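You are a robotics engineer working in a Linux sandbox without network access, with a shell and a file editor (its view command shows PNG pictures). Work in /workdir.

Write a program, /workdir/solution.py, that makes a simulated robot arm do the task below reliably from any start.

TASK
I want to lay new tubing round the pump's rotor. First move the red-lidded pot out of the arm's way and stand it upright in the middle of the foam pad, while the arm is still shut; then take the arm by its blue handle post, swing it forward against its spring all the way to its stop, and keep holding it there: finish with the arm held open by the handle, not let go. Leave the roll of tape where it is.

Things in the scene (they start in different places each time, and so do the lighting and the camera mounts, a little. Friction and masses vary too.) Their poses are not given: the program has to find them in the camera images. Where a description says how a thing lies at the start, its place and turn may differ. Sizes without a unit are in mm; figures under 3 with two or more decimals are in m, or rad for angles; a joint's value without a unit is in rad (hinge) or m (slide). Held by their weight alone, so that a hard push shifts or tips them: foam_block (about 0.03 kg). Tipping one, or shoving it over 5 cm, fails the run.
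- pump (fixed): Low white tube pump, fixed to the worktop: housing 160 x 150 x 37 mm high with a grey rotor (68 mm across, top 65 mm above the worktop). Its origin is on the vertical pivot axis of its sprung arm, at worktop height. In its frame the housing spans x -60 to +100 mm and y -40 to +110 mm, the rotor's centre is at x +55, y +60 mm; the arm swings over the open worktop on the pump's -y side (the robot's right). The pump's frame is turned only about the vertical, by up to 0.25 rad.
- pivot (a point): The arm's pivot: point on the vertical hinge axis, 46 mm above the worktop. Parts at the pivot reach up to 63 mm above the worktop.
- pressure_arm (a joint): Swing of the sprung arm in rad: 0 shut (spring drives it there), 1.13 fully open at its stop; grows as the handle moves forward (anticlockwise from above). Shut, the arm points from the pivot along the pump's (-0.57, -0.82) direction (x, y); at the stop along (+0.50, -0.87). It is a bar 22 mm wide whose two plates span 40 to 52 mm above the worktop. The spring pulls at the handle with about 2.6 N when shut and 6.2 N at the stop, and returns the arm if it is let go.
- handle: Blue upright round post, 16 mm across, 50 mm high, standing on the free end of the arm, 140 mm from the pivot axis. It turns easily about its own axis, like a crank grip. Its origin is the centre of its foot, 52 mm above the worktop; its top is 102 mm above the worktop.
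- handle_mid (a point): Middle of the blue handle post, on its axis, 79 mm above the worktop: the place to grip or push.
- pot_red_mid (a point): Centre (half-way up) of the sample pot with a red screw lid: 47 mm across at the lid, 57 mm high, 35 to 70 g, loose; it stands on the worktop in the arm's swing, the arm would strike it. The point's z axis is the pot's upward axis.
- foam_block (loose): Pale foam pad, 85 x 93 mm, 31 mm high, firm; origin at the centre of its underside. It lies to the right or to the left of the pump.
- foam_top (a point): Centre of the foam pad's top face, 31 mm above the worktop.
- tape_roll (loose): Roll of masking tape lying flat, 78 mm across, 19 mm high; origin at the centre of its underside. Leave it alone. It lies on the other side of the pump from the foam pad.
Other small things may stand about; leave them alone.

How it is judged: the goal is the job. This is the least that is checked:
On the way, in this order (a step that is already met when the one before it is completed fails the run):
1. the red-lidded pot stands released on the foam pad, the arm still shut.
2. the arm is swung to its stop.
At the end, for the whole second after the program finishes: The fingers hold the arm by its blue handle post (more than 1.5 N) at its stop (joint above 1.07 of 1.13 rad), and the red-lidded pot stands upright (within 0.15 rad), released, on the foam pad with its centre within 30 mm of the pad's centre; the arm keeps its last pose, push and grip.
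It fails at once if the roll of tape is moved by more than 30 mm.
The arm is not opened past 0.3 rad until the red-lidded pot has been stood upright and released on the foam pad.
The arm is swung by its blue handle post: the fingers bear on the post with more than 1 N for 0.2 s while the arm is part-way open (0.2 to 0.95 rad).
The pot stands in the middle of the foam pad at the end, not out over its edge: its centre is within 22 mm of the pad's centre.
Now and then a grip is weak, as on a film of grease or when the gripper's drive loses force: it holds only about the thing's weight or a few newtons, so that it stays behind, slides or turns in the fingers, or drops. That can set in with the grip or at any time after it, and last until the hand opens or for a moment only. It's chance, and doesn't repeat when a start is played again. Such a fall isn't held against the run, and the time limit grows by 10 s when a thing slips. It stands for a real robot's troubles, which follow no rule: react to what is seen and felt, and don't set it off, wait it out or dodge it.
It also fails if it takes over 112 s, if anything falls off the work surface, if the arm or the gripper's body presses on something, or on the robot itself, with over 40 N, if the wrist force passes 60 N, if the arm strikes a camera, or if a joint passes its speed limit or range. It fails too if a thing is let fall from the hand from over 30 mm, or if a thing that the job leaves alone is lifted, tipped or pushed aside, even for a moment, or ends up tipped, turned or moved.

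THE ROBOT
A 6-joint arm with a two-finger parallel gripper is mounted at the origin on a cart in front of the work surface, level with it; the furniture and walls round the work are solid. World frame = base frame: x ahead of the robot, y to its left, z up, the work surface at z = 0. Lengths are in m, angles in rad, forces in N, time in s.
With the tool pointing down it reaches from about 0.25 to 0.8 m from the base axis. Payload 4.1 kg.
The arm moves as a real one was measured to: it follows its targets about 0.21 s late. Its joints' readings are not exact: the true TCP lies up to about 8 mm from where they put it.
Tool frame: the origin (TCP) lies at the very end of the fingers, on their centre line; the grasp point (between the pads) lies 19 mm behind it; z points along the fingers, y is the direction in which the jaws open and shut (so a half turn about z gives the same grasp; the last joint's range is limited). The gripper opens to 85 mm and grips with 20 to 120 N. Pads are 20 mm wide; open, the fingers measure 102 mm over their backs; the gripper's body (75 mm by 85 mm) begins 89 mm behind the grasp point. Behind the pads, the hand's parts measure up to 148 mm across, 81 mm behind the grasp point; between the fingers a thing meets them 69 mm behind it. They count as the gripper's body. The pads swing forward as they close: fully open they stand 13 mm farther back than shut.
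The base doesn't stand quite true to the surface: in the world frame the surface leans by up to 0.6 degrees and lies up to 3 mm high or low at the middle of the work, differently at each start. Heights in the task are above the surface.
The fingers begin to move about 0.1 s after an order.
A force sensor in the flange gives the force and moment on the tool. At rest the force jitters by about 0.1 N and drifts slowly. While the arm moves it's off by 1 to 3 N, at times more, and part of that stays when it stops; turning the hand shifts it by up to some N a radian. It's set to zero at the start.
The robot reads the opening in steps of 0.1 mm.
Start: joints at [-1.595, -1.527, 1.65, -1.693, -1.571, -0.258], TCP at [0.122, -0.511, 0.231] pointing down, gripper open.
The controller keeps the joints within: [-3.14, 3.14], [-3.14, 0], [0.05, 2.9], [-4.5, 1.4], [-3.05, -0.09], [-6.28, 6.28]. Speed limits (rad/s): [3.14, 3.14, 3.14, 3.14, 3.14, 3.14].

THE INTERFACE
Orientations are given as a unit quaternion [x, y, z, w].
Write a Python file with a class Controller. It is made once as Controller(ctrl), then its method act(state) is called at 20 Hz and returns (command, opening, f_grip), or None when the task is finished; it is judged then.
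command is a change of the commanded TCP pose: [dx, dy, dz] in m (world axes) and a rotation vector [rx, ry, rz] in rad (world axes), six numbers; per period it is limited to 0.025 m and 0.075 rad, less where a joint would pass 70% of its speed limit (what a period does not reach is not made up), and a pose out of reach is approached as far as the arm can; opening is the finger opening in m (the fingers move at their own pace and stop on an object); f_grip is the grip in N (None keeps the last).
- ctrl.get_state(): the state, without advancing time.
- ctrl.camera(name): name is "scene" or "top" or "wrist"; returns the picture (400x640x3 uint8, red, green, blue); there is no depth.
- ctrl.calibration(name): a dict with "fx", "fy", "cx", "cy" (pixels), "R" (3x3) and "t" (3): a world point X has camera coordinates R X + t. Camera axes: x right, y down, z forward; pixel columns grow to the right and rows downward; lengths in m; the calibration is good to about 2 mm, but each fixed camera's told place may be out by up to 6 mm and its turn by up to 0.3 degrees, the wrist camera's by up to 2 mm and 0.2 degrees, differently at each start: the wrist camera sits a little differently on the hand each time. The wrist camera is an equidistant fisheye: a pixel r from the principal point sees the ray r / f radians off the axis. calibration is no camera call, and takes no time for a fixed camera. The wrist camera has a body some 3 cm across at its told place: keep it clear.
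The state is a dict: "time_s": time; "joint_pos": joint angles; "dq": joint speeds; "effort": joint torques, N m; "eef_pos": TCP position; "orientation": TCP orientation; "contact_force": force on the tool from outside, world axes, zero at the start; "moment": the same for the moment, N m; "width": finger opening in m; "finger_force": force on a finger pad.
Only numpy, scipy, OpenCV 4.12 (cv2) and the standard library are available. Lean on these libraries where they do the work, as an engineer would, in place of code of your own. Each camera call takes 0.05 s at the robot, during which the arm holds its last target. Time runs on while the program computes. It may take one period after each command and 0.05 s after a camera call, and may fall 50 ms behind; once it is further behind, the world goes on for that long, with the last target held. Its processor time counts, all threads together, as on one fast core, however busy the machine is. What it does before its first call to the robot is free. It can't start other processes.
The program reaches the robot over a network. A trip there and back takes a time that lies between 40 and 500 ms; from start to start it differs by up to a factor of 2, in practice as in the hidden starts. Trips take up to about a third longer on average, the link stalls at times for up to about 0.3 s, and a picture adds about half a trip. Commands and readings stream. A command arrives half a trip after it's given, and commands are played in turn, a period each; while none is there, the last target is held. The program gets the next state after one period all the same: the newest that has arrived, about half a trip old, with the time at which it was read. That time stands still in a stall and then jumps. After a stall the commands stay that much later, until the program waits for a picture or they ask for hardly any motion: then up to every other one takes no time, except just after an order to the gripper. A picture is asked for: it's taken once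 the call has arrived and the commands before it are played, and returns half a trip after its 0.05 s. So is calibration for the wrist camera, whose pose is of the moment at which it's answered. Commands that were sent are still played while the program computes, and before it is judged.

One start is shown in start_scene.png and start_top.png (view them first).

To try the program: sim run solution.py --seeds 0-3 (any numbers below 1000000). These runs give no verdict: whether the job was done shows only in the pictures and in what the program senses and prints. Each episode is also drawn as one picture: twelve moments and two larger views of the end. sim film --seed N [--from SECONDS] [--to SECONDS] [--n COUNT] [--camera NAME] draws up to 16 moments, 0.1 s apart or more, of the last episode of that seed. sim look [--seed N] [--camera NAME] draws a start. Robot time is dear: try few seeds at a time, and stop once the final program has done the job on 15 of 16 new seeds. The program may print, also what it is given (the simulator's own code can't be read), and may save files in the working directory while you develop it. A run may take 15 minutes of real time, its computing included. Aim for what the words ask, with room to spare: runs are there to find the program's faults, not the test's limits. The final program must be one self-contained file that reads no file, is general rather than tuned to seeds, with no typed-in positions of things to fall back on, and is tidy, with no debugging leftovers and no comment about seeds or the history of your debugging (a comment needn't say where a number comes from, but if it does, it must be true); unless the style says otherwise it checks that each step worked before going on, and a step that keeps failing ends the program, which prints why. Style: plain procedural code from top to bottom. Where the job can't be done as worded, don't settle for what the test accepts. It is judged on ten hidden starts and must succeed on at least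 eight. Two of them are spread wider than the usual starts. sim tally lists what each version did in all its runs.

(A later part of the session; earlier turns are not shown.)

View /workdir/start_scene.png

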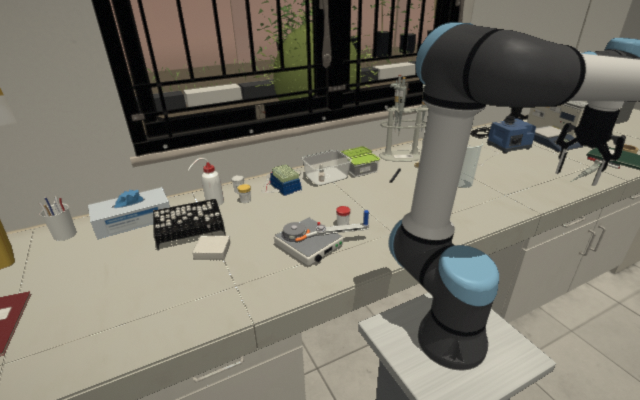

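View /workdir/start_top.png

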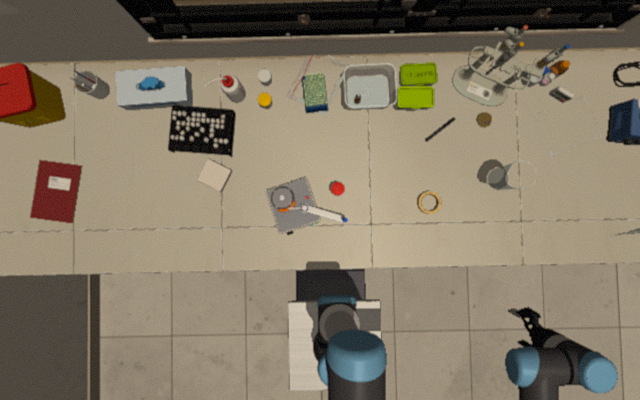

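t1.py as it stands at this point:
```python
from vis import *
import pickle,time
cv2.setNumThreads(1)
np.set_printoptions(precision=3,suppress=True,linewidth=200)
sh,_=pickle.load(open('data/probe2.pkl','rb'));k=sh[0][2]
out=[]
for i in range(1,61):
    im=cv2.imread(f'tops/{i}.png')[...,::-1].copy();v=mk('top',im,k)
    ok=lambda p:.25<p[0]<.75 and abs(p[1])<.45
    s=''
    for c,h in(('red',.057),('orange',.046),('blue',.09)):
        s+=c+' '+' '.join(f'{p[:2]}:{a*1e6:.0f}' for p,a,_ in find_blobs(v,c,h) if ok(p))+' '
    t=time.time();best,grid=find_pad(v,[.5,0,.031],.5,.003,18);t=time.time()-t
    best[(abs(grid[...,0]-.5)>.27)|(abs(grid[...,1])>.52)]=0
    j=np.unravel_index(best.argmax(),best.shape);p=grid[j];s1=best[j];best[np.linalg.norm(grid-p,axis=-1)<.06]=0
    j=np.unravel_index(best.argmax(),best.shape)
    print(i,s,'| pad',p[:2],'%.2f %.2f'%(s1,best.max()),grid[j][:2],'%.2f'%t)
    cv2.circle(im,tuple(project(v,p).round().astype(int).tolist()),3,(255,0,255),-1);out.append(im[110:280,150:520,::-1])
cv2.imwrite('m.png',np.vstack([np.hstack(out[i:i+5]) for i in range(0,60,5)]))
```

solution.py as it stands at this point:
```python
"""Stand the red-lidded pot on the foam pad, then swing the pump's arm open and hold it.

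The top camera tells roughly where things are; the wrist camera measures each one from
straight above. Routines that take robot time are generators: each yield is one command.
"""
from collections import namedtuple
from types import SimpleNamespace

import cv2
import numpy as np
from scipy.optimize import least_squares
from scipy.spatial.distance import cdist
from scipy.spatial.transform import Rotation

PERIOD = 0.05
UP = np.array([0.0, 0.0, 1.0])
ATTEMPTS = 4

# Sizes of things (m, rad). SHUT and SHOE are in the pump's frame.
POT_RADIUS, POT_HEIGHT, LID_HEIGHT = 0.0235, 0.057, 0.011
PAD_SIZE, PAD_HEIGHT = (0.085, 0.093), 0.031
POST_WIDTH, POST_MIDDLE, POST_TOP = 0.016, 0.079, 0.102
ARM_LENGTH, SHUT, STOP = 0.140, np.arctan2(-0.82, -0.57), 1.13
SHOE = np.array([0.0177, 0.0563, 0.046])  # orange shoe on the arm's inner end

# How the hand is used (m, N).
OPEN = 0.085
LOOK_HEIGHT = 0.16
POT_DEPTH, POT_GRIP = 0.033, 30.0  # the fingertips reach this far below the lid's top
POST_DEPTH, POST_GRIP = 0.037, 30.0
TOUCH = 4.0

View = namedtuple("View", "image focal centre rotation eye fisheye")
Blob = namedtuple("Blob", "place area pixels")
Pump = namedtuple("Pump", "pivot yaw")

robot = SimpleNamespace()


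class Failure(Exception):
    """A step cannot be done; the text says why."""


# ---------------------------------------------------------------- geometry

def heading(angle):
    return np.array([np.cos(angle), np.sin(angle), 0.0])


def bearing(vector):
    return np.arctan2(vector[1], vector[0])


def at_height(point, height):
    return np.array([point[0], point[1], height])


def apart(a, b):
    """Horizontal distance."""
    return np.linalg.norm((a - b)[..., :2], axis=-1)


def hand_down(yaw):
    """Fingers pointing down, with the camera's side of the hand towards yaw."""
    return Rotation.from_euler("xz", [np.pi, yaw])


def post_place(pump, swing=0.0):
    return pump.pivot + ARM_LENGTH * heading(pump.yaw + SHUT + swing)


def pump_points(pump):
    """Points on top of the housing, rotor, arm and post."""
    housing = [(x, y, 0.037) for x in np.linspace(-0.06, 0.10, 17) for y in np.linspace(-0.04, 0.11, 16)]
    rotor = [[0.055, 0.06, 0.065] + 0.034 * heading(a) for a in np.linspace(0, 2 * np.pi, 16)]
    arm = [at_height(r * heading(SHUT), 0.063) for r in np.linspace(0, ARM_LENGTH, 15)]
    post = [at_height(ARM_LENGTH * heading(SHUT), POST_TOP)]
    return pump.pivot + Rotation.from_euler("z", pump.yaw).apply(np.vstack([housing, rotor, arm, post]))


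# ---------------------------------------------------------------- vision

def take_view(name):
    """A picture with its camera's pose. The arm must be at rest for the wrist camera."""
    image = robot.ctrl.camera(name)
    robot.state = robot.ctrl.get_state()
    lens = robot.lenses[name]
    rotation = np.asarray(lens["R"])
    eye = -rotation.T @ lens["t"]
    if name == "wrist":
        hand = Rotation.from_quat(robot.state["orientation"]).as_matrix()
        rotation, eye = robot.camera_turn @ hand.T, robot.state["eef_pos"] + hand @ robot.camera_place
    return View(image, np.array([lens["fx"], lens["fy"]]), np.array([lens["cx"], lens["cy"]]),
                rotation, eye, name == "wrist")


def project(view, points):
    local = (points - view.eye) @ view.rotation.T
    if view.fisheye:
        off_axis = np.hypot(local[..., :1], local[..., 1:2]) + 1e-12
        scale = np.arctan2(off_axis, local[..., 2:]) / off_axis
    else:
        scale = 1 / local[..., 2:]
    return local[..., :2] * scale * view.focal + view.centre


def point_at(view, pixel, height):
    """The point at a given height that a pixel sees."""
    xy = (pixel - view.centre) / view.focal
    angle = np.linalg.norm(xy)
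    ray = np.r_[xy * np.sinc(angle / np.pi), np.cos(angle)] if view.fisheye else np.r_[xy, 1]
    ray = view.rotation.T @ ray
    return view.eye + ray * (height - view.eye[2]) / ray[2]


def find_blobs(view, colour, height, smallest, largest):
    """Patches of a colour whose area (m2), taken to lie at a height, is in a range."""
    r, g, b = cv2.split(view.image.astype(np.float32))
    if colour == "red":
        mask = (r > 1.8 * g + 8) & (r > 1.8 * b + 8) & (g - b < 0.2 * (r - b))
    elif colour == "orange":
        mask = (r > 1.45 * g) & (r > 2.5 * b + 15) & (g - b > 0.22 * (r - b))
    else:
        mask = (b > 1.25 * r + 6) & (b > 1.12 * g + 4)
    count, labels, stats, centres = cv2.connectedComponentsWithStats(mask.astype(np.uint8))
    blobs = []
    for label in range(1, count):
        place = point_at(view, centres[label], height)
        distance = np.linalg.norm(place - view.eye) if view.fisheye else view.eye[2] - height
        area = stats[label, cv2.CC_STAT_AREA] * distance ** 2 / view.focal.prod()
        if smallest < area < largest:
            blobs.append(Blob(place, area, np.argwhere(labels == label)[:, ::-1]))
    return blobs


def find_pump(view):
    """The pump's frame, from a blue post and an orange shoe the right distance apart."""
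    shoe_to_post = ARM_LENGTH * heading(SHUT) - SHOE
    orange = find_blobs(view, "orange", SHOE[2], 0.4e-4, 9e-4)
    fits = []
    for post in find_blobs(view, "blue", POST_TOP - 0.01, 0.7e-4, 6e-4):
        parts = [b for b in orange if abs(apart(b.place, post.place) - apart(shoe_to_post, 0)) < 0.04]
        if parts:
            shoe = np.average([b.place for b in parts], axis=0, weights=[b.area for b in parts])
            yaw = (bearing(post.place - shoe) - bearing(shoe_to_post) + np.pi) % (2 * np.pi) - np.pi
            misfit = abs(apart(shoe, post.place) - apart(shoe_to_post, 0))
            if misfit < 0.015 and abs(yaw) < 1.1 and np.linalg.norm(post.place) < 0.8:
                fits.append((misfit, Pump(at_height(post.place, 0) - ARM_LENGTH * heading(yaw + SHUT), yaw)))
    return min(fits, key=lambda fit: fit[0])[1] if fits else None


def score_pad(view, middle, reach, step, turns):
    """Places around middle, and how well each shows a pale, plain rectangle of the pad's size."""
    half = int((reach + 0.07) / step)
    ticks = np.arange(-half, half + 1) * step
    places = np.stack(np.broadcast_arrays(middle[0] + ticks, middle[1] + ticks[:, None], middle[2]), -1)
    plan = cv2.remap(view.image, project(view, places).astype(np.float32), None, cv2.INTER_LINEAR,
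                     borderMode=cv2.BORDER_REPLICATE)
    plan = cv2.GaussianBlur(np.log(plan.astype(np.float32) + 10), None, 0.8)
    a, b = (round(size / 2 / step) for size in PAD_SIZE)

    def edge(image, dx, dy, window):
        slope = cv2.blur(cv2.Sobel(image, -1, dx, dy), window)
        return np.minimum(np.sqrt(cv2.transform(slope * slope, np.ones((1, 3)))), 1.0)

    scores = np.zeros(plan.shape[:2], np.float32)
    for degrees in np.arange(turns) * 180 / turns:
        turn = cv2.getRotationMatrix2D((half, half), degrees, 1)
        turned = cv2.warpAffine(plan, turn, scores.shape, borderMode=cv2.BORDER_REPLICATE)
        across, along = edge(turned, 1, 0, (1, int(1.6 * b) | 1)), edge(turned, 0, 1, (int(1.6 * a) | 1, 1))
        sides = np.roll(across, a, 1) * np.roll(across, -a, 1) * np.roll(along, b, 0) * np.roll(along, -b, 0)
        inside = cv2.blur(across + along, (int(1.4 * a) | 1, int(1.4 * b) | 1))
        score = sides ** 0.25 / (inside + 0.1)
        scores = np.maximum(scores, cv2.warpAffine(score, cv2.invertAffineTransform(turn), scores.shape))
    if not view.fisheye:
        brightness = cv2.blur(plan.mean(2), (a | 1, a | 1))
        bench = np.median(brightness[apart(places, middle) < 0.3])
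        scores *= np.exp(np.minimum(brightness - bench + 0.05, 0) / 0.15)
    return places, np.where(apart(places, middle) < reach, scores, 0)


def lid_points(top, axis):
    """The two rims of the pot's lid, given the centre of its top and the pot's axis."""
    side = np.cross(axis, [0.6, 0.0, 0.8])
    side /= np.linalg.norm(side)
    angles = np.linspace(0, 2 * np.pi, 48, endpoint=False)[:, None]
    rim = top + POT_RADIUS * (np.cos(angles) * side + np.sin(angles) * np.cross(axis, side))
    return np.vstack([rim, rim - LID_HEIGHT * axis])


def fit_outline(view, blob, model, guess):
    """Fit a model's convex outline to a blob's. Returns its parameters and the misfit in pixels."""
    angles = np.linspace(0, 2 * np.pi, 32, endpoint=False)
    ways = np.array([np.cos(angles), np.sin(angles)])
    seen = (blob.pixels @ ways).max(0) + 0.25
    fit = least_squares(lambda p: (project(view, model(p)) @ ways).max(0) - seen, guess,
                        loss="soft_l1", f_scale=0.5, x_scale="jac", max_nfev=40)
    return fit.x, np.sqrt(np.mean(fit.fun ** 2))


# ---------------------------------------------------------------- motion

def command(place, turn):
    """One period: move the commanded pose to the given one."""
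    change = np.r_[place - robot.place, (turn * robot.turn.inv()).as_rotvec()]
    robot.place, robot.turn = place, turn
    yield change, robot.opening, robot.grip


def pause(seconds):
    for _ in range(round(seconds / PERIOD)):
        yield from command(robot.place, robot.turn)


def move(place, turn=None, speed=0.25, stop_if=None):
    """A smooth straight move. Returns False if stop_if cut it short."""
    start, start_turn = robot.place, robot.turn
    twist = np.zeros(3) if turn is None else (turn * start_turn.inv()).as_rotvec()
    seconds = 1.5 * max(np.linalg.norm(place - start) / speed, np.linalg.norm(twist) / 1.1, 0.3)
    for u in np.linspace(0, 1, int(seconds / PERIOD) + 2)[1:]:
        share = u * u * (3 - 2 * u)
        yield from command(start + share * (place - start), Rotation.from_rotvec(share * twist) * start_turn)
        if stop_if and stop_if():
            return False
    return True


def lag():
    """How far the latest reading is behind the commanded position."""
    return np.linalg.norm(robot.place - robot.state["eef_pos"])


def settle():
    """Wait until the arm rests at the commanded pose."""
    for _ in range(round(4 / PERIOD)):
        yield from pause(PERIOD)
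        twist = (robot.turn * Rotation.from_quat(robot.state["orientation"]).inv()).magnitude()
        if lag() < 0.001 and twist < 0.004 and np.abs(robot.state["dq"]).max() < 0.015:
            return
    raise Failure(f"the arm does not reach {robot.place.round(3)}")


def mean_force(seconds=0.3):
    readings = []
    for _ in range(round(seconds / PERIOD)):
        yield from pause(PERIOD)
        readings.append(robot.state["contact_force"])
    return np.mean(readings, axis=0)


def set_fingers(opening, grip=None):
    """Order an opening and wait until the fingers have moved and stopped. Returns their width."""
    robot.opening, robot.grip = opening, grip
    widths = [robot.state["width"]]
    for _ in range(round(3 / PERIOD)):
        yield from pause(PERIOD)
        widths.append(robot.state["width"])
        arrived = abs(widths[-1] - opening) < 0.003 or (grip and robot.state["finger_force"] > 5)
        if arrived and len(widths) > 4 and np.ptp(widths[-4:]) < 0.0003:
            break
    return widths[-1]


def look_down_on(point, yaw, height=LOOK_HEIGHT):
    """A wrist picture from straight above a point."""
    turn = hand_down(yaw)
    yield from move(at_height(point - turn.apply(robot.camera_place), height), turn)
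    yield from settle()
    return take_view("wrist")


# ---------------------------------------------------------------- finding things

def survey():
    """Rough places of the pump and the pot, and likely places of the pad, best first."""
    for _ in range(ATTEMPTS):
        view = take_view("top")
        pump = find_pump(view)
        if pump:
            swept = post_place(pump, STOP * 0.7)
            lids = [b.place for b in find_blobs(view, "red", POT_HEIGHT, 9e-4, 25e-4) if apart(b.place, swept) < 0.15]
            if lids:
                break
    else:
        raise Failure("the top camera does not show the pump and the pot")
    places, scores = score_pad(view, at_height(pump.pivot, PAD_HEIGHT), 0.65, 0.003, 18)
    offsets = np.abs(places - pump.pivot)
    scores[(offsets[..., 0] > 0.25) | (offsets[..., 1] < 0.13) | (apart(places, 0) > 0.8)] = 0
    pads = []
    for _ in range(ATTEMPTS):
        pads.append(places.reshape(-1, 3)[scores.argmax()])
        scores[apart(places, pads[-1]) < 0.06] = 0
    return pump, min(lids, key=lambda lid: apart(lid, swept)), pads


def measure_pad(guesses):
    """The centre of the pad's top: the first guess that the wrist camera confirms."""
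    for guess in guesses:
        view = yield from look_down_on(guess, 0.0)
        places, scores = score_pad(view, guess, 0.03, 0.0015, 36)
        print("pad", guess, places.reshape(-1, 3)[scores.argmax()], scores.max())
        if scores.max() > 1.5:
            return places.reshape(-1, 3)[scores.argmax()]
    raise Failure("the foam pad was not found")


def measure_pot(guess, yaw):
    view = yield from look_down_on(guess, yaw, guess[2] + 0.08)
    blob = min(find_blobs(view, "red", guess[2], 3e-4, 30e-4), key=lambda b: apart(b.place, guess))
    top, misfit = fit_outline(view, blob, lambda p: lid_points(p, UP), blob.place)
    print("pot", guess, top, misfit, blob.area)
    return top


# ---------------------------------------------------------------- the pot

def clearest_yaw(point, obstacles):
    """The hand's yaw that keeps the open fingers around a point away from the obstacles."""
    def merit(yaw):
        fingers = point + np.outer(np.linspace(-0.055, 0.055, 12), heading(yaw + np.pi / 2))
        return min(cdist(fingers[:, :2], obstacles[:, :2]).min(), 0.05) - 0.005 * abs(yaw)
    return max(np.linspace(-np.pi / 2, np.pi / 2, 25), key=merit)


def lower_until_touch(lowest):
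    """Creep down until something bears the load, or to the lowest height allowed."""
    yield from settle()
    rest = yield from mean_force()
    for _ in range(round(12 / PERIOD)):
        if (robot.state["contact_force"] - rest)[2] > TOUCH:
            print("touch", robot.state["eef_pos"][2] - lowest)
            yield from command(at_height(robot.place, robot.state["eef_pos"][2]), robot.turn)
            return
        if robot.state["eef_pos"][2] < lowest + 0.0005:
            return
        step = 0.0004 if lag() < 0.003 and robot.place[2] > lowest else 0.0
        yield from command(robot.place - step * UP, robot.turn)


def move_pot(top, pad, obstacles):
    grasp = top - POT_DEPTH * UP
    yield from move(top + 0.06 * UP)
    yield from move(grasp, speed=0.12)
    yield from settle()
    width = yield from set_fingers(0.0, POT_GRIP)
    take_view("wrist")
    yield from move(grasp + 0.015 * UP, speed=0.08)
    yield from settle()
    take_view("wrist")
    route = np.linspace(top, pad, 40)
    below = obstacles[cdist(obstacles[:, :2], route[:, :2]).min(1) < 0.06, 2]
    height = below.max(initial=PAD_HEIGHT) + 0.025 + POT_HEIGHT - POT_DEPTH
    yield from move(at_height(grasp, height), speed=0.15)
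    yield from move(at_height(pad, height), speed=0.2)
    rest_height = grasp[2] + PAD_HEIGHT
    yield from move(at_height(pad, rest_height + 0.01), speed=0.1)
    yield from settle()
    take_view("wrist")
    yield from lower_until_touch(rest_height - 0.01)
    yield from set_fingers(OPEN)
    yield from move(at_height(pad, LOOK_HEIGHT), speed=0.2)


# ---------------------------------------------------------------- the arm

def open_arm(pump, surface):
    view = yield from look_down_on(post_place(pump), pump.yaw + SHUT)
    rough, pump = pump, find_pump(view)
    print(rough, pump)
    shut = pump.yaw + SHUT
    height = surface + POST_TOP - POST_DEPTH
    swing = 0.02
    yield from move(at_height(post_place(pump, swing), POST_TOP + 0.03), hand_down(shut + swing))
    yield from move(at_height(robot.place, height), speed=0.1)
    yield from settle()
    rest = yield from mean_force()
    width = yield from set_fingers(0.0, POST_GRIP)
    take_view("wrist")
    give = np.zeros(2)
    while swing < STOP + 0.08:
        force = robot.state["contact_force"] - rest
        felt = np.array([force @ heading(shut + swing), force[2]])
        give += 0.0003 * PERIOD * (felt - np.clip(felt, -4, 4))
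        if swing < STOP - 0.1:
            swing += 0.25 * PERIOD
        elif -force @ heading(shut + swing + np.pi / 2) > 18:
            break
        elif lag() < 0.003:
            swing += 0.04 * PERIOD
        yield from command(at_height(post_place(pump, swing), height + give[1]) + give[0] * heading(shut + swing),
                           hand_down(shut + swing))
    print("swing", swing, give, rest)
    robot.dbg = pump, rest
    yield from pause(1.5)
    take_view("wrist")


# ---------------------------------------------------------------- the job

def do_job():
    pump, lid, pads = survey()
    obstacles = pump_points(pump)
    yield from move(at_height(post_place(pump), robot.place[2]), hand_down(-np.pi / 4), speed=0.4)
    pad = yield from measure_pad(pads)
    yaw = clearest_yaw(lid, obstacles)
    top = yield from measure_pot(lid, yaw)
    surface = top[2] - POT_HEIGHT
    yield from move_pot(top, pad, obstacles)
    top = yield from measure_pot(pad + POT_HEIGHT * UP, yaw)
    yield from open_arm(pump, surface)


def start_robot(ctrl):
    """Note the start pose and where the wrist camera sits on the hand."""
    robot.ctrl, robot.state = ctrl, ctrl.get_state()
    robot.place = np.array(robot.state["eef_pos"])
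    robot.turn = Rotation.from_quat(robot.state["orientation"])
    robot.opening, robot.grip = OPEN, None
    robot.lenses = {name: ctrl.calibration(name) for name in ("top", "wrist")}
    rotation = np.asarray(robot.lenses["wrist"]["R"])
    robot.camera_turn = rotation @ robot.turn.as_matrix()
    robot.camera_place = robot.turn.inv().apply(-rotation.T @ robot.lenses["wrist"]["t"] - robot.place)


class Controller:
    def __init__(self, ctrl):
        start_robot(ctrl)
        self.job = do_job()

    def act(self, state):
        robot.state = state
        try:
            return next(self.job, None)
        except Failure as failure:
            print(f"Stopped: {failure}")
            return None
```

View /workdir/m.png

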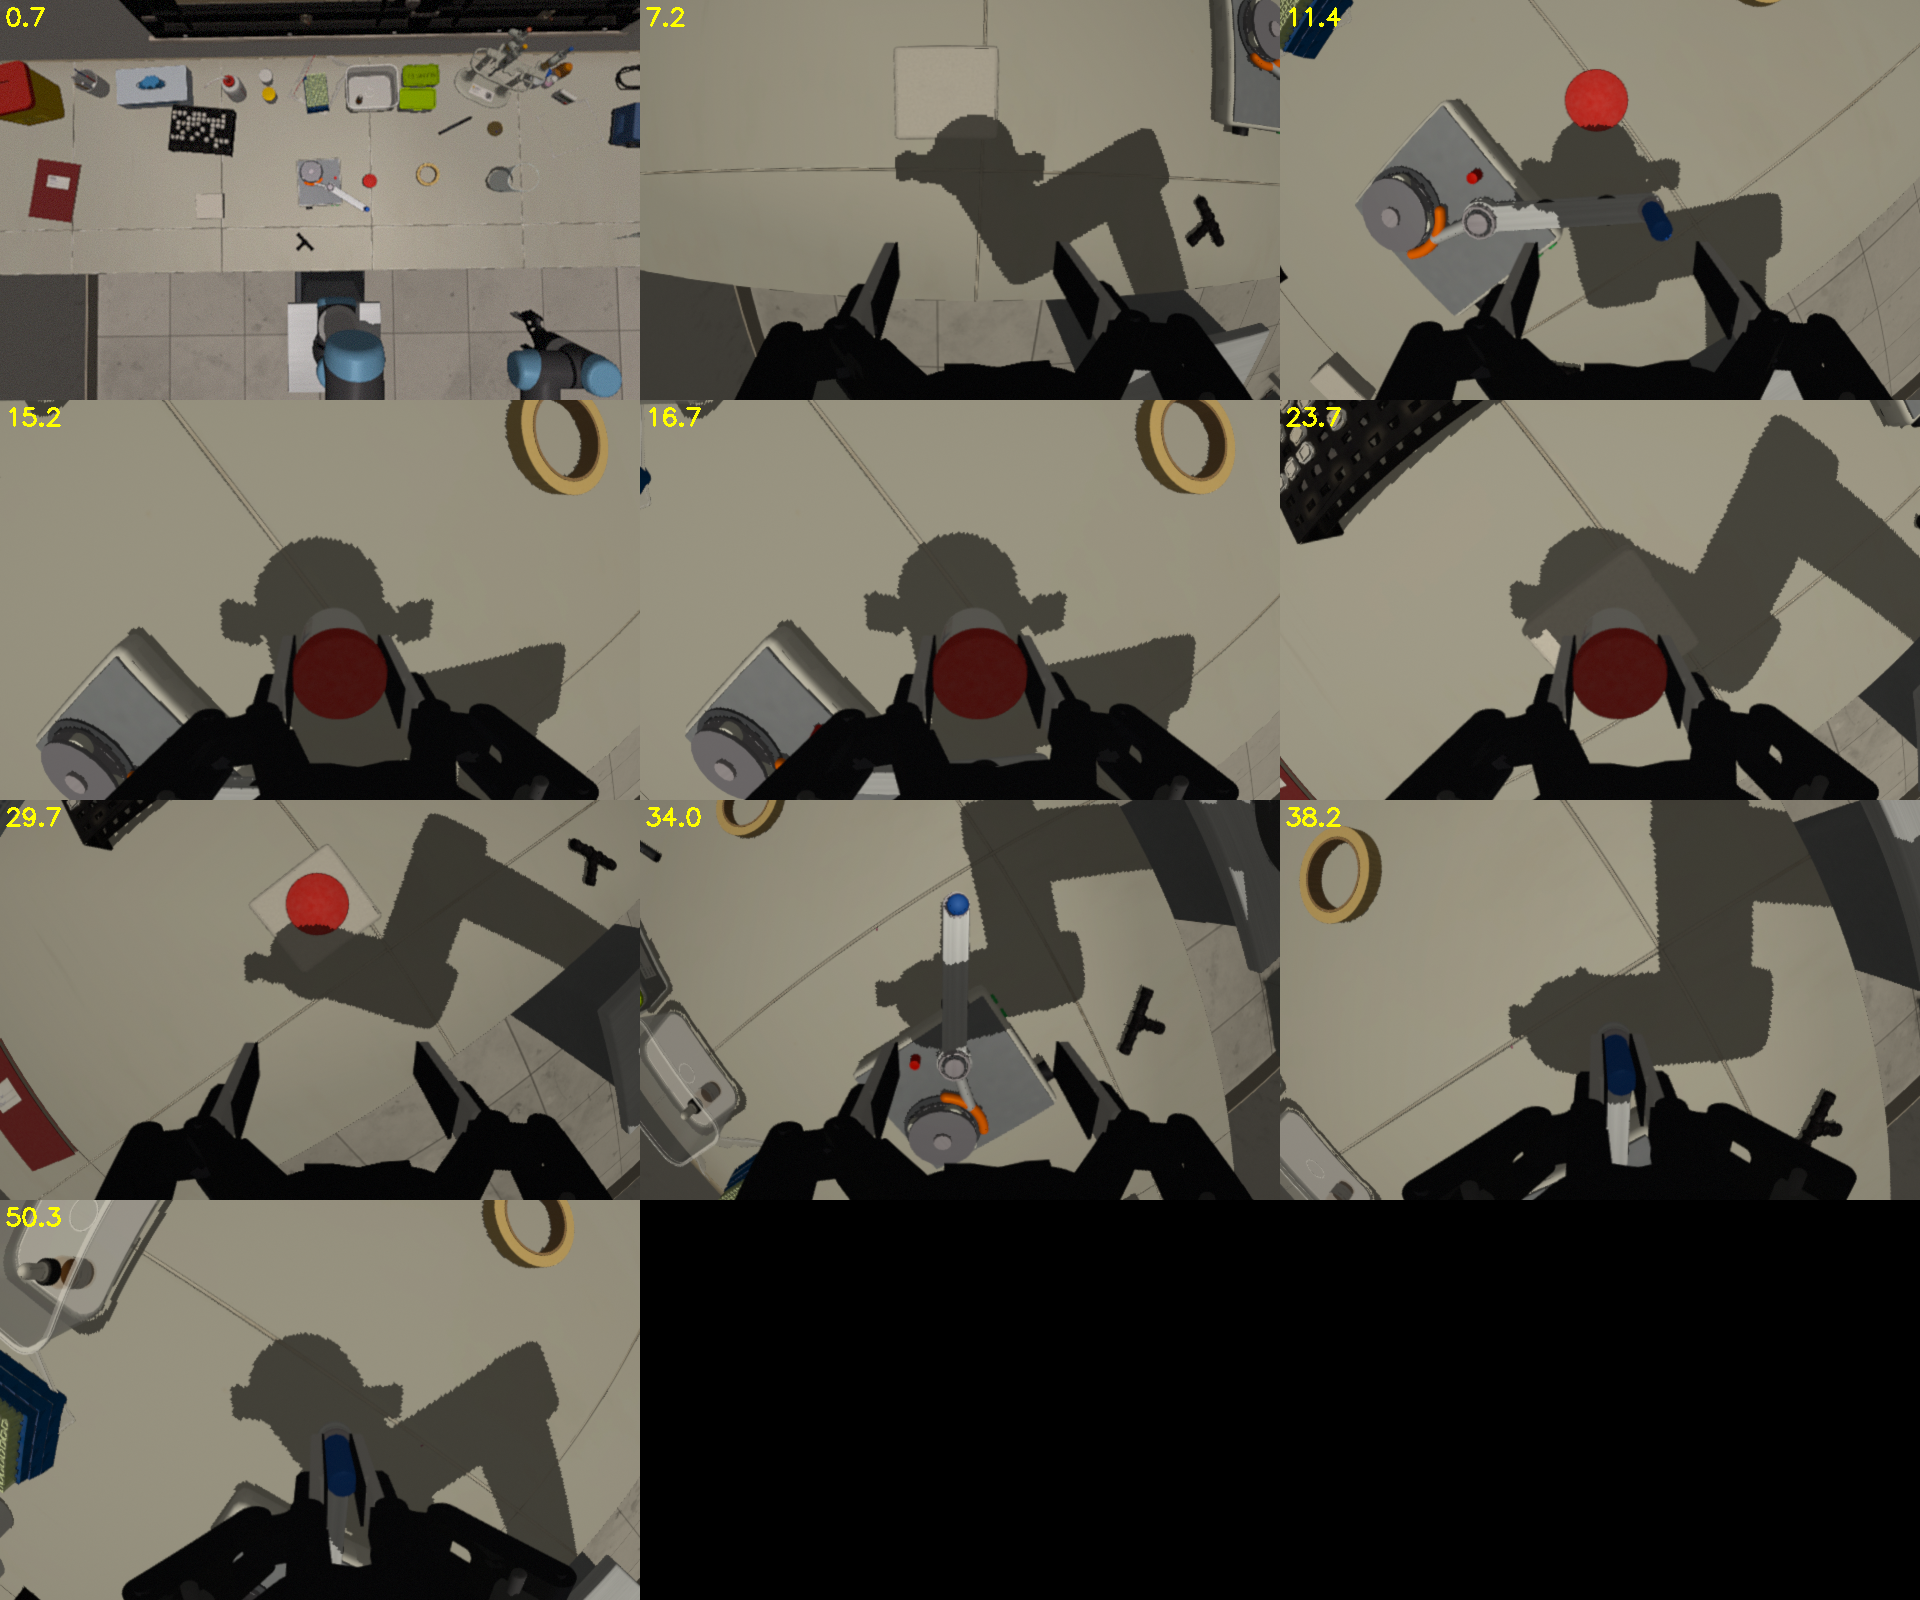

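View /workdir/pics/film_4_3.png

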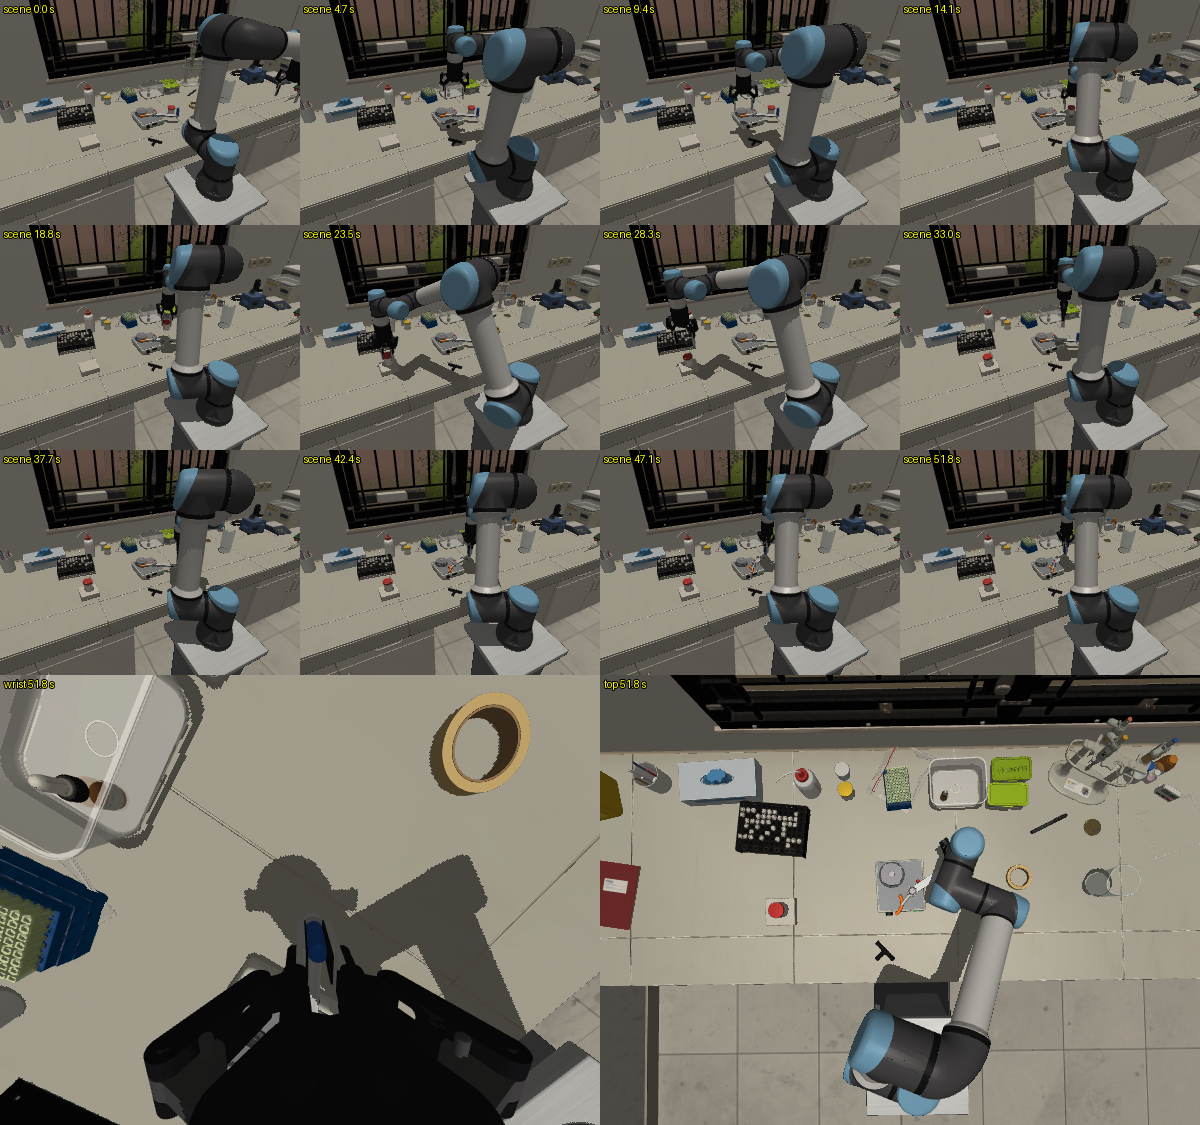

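```bash
cd /workdir; python3 - <<'E'
s=open('solution.py').read()
a=s.index('def score_pad'); b=s.index('def lid_points')
s=s[:a]+'''def score_pad(view, middle, reach, step, turns):
    """Places around middle, and how well each shows the pad's four edges (0 to 1).

    Edge strength is capped, so that hard shadows count little more than the pad's faint rim.
    In the distant top view the inside must also be plain and no darker than the worktop.
    """
    half = int((reach + 0.07) / step)
    ticks = np.arange(-half, half + 1) * step
    places = np.stack(np.broadcast_arrays(middle[0] + ticks, middle[1] + ticks[:, None], middle[2]), -1)
    plan = cv2.remap(view.image, project(view, places).astype(np.float32), None, cv2.INTER_LINEAR,
                     borderMode=cv2.BORDER_REPLICATE)
    plan = cv2.GaussianBlur(np.log(plan.astype(np.float32) + 10), None, 0.8)
    a, b = (round(size / 2 / step) for size in PAD_SIZE)
    faint = 0.1 if view.fisheye else 0.4

    def length(image):
        return np.sqrt(cv2.transform(image * image, np.ones((1, 3))))

    def edges(image):
        slopes = cv2.Sobel(image, -1, 1, 0), cv2.Sobel(image, -1, 0, 1)
        cap = np.hypot(length(slopes[0]), length(slopes[1]))[..., None] + faint
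        return (length(cv2.blur(slopes[0] / cap, (1, int(1.6 * b) | 1))),
                length(cv2.blur(slopes[1] / cap, (int(1.6 * a) | 1, 1))))

    scores = np.zeros(plan.shape[:2], np.float32)
    for degrees in np.arange(turns) * 180 / turns:
        turn = cv2.getRotationMatrix2D((half, half), degrees, 1)
        across, along = edges(cv2.warpAffine(plan, turn, scores.shape, borderMode=cv2.BORDER_REPLICATE))
        score = (np.roll(across, a, 1) * np.roll(across, -a, 1) * np.roll(along, b, 0) * np.roll(along, -b, 0)) ** 0.25
        if not view.fisheye:
            score /= 1 + 5 * cv2.blur(across + along, (int(1.4 * a) | 1, int(1.4 * b) | 1))
        scores = np.maximum(scores, cv2.warpAffine(score, cv2.invertAffineTransform(turn), scores.shape))
    if not view.fisheye:
        brightness = cv2.blur(plan.mean(2), (a | 1, a | 1))
        worktop = np.median(brightness[apart(places, middle) < 0.3])
        scores *= np.exp(np.minimum(brightness - worktop + 0.05, 0) / 0.15)
    return places, np.where(apart(places, middle) < reach, scores, 0)


'''+s[b:]
open('solution.py','w').write(s)
E
cat > t3.py <<'E'
import solution as S, numpy as np, cv2, pickle, time
cv2.setNumThreads(1)
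np.set_printoptions(precision=3,suppress=True,linewidth=200)
log,views=pickle.load(open('data/run003.pkl','rb'));v0=S.View(*views[0][1])
out=[]
for i in range(1,61):
    im=cv2.imread(f'tops/{i}.png')[...,::-1].copy();v=v0._replace(image=im);S.take_view=lambda n:v
    t=time.time();pump,lid,pads=S.survey();t=time.time()-t
    pl,sc=S.score_pad(v,S.at_height(pump.pivot,.031),.65,.003,18)
    print(i,pump.pivot[:2],'%.2f'%pump.yaw,lid[:2],pads[0][:2],np.array([sc[S.apart(pl,p)<1e-4][0] for p in pads]),'%.2f'%t, 'post-pot %.3f'%S.apart(lid,S.post_place(pump)))
    for p in (pads[0],lid,pump.pivot+.06*S.UP):cv2.circle(im,tuple(S.project(v,p).round().astype(int).tolist()),2,(255,0,255),-1)
    out.append(im[110:280,150:520,::-1])
cv2.imwrite('m.png',np.vstack([np.hstack(out[i:i+5]) for i in range(0,60,5)]))
for j,g in ((1,[.4823,.4078,.031]),(6,[.4823,.4078,.031]),(2,[.56,-.13,.031]),(7,[.47,-.11,.031])):
    pl,sc=S.score_pad(S.View(*views[j][1]),np.array(g),.03,.0015,36);p=pl.reshape(-1,3)[sc.argmax()];print(p,sc.max(),sc[S.apart(pl,p)>.012].max())
E
python3 t3.py
```

View /workdir/m.png

```text
1 [0.594 0.054] -0.15 [ 0.599 -0.081] [ 0.597 -0.291] [0.489 0.166 0.161 0.152] 0.53 post-pot 0.106
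2 [0.554 0.063] -0.43 [ 0.532 -0.067] [0.533 0.438] [0.419 0.253 0.231 0.15 ] 0.52 post-pot 0.114
3 [0.545 0.003] 0.03 [ 0.563 -0.129] [0.482 0.408] [0.371 0.142 0.141 0.14 ] 0.47 post-pot 0.095
4 [0.563 0.161] -0.15 [0.578 0.023] [ 0.491 -0.322] [0.486 0.218 0.17  0.169] 0.57 post-pot 0.117
5 [0.502 0.17 ] 0.37 [0.561 0.05 ] [0.364 0.413] [0.34  0.183 0.162 0.156] 0.65 post-pot 0.093
6 [ 0.576 -0.068] 0.03 [ 0.628 -0.194] [0.426 0.352] [0.393 0.205 0.193 0.135] 0.59 post-pot 0.128
7 [0.569 0.208] 0.12 [0.609 0.092] [ 0.593 -0.317] [0.459 0.207 0.144 0.135] 0.59 post-pot 0.106
8 [0.519 0.08 ] 0.21 [ 0.589 -0.042] [0.447 0.365] [0.345 0.15  0.145 0.144] 0.58 post-pot 0.124
9 [ 0.489 -0.03 ] 0.13 [ 0.541 -0.145] [0.459 0.417] [0.404 0.142 0.142 0.135] 0.63 post-pot 0.117
10 [ 0.554 -0.023] -0.18 [ 0.559 -0.165] [ 0.485 -0.362] [0.327 0.161 0.158 0.13 ] 0.57 post-pot 0.112
11 [ 0.536 -0.03 ] -0.14 [ 0.535 -0.153] [ 0.497 -0.435] [0.544 0.175 0.142 0.133] 0.59 post-pot 0.096
12 [0.587 0.188] -0.14 [0.589 0.048] [ 0.5   -0.232] [0.413 0.182 0.166 0.158] 0.59 post-pot 0.105
13 [0.48  0.097] 0.32 [ 0.532 -0.013] [ 0.51  -0.386] [0.436 0.163 0.162 0.146] 0.60 post-pot 0.095
14 [ 0.453 -0.065] 0.33 [ 0.529 -0.177] [ 0.447 -0.458] [0.446 0.171 0.165 0.138] 0.61 post-pot 0.118
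15 [ 0.549 -0.009] -0.57 [ 0.502 -0.146] [ 0.531 -0.339] [0.392 0.237 0.192 0.142] 0.57 post-pot 0.117
16 [ 0.591 -0.075] -0.08 [ 0.613 -0.22 ] [ 0.399 -0.273] [0.407 0.199 0.135 0.127] 0.53 post-pot 0.117
17 [ 0.578 -0.079] -0.31 [ 0.557 -0.212] [ 0.62  -0.367] [0.446 0.143 0.131 0.121] 0.57 post-pot 0.102
18 [0.584 0.068] -0.29 [ 0.591 -0.069] [ 0.494 -0.334] [0.356 0.14  0.132 0.13 ] 0.59 post-pot 0.127
19 [0.546 0.205] -0.14 [0.548 0.078] [ 0.555 -0.29 ] [0.41  0.186 0.157 0.146] 0.57 post-pot 0.101
20 [0.571 0.095] 0.25 [ 0.632 -0.035] [0.505 0.398] [0.492 0.186 0.171 0.148] 0.64 post-pot 0.111
21 [0.591 0.047] -0.52 [ 0.56  -0.074] [0.588 0.269] [0.406 0.236 0.146 0.138] 0.63 post-pot 0.114
22 [0.552 0.022] 0.00 [ 0.579 -0.096] [ 0.519 -0.347] [0.396 0.184 0.167 0.146] 0.68 post-pot 0.107
23 [0.608 0.134] 0.14 [0.659 0.018] [ 0.554 -0.379] [0.533 0.221 0.168 0.157] 0.64 post-pot 0.115
24 [0.622 0.071] -0.27 [ 0.62  -0.063] [0.535 0.314] [0.383 0.204 0.15  0.135] 0.66 post-pot 0.114
25 [0.597 0.056] -0.36 [ 0.555 -0.078] [0.399 0.479] [0.409 0.187 0.186 0.167] 0.68 post-pot 0.092
26 [ 0.583 -0.042] -0.03 [ 0.621 -0.174] [ 0.505 -0.45 ] [0.435 0.176 0.174 0.152] 0.65 post-pot 0.123
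27 [0.486 0.125] 0.43 [0.579 0.033] [ 0.453 -0.382] [0.4   0.155 0.152 0.141] 0.66 post-pot 0.126
28 [0.646 0.102] -0.41 [ 0.602 -0.027] [ 0.661 -0.18 ] [0.412 0.256 0.186 0.151] 0.60 post-pot 0.094
29 [0.55  0.065] -0.31 [ 0.521 -0.076] [ 0.415 -0.379] [0.395 0.148 0.141 0.141] 0.62 post-pot 0.099
30 [0.461 0.118] 0.56 [0.56  0.037] [0.545 0.334] [0.419 0.381 0.247 0.19 ] 0.60 post-pot 0.121
31 [ 0.606 -0.088] -0.02 [ 0.638 -0.23 ] [ 0.561 -0.358] [0.354 0.19  0.172 0.146] 0.63 post-pot 0.117
32 [ 0.555 -0.049] 0.04 [ 0.596 -0.166] [0.54  0.386] [0.383 0.24  0.222 0.209] 0.51 post-pot 0.116
33 [0.468 0.108] 0.27 [ 0.536 -0.014] [ 0.558 -0.414] [0.408 0.16  0.156 0.14 ] 0.50 post-pot 0.115
34 [0.571 0.082] -0.11 [ 0.589 -0.044] [0.475 0.349] [0.396 0.157 0.146 0.143] 0.46 post-pot 0.111
35 [0.665 0.148] 0.12 [0.695 0.007] [0.578 0.427] [0.379 0.149 0.132 0.132] 0.36 post-pot 0.097
36 [0.528 0.015] -0.06 [ 0.557 -0.119] [ 0.468 -0.387] [0.361 0.195 0.185 0.155] 0.43 post-pot 0.117
37 [ 0.517 -0.061] 0.13 [ 0.556 -0.189] [0.424 0.344] [0.372 0.21  0.157 0.146] 0.40 post-pot 0.103
38 [0.558 0.047] -0.00 [ 0.605 -0.096] [ 0.465 -0.28 ] [0.384 0.195 0.17  0.146] 0.47 post-pot 0.131
39 [0.645 0.036] -0.37 [ 0.632 -0.092] [0.423 0.396] [0.408 0.163 0.118 0.117] 0.41 post-pot 0.114
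40 [0.556 0.009] -0.51 [ 0.531 -0.115] [0.532 0.261] [0.34  0.203 0.153 0.131] 0.41 post-pot 0.119
41 [0.493 0.166] 0.04 [0.542 0.033] [ 0.568 -0.209] [0.415 0.161 0.157 0.148] 0.44 post-pot 0.125
42 [0.475 0.082] 0.34 [ 0.527 -0.027] [0.487 0.295] [0.385 0.167 0.16  0.157] 0.42 post-pot 0.093
43 [ 0.58  -0.015] 0.17 [ 0.636 -0.144] [0.376 0.246] [0.368 0.218 0.208 0.159] 0.49 post-pot 0.116
44 [ 0.608 -0.046] -0.15 [ 0.607 -0.17 ] [0.533 0.26 ] [0.467 0.215 0.18  0.167] 0.40 post-pot 0.097
45 [0.602 0.097] 0.23 [ 0.659 -0.017] [ 0.515 -0.389] [0.481 0.193 0.179 0.167] 0.66 post-pot 0.110
46 [ 0.601 -0.024] 0.06 [ 0.657 -0.162] [0.529 0.363] [0.505 0.194 0.189 0.172] 0.62 post-pot 0.131
47 [0.635 0.072] -0.35 [ 0.636 -0.073] [ 0.536 -0.273] [0.394 0.19  0.159 0.133] 0.61 post-pot 0.132
48 [0.506 0.158] -0.05 [0.534 0.035] [0.371 0.356] [0.407 0.154 0.154 0.139] 0.58 post-pot 0.114
49 [ 0.486 -0.066] -0.13 [ 0.503 -0.212] [ 0.411 -0.45 ] [0.391 0.174 0.147 0.136] 0.54 post-pot 0.120
50 [0.535 0.139] 0.29 [0.59  0.022] [ 0.565 -0.314] [0.472 0.156 0.146 0.144] 0.54 post-pot 0.100
51 [0.522 0.032] -0.30 [ 0.522 -0.112] [ 0.546 -0.358] [0.387 0.211 0.187 0.156] 0.62 post-pot 0.125
52 [0.513 0.174] -0.19 [0.522 0.05 ] [ 0.465 -0.309] [0.537 0.218 0.183 0.168] 0.44 post-pot 0.112
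53 [0.537 0.136] 0.74 [0.633 0.05 ] [0.513 0.448] [0.416 0.138 0.137 0.132] 0.47 post-pot 0.094
54 [0.47  0.008] 0.21 [ 0.51 -0.12] [ 0.545 -0.304] [0.372 0.197 0.127 0.126] 0.62 post-pot 0.094
55 [0.608 0.12 ] -0.36 [ 0.591 -0.007] [0.452 0.36 ] [0.396 0.157 0.156 0.145] 0.61 post-pot 0.110
56 [0.538 0.001] 0.51 [ 0.633 -0.104] [0.415 0.355] [0.463 0.177 0.177 0.148] 0.57 post-pot 0.113
57 [0.482 0.113] 0.38 [ 0.557 -0.008] [0.548 0.377] [0.422 0.176 0.155 0.15 ] 0.59 post-pot 0.108
58 [ 0.555 -0.005] -0.46 [ 0.532 -0.148] [0.504 0.28 ] [0.388 0.202 0.174 0.165] 0.55 post-pot 0.125
59 [0.624 0.213] -0.27 [0.601 0.073] [ 0.441 -0.177] [0.376 0.186 0.135 0.133] 0.54 post-pot 0.099
60 [ 0.55  -0.009] -0.10 [ 0.582 -0.144] [ 0.454 -0.324] [0.541 0.265 0.192 0.15 ] 0.54 post-pot 0.127
[0.496 0.414 0.031] 0.8016201 0.50941646
[0.494 0.414 0.031] 0.76200265 0.4883608
[ 0.541 -0.144  0.031] 0.29343414 0.2838367
[ 0.462 -0.092  0.031] 0.34184584 0.28100365
```

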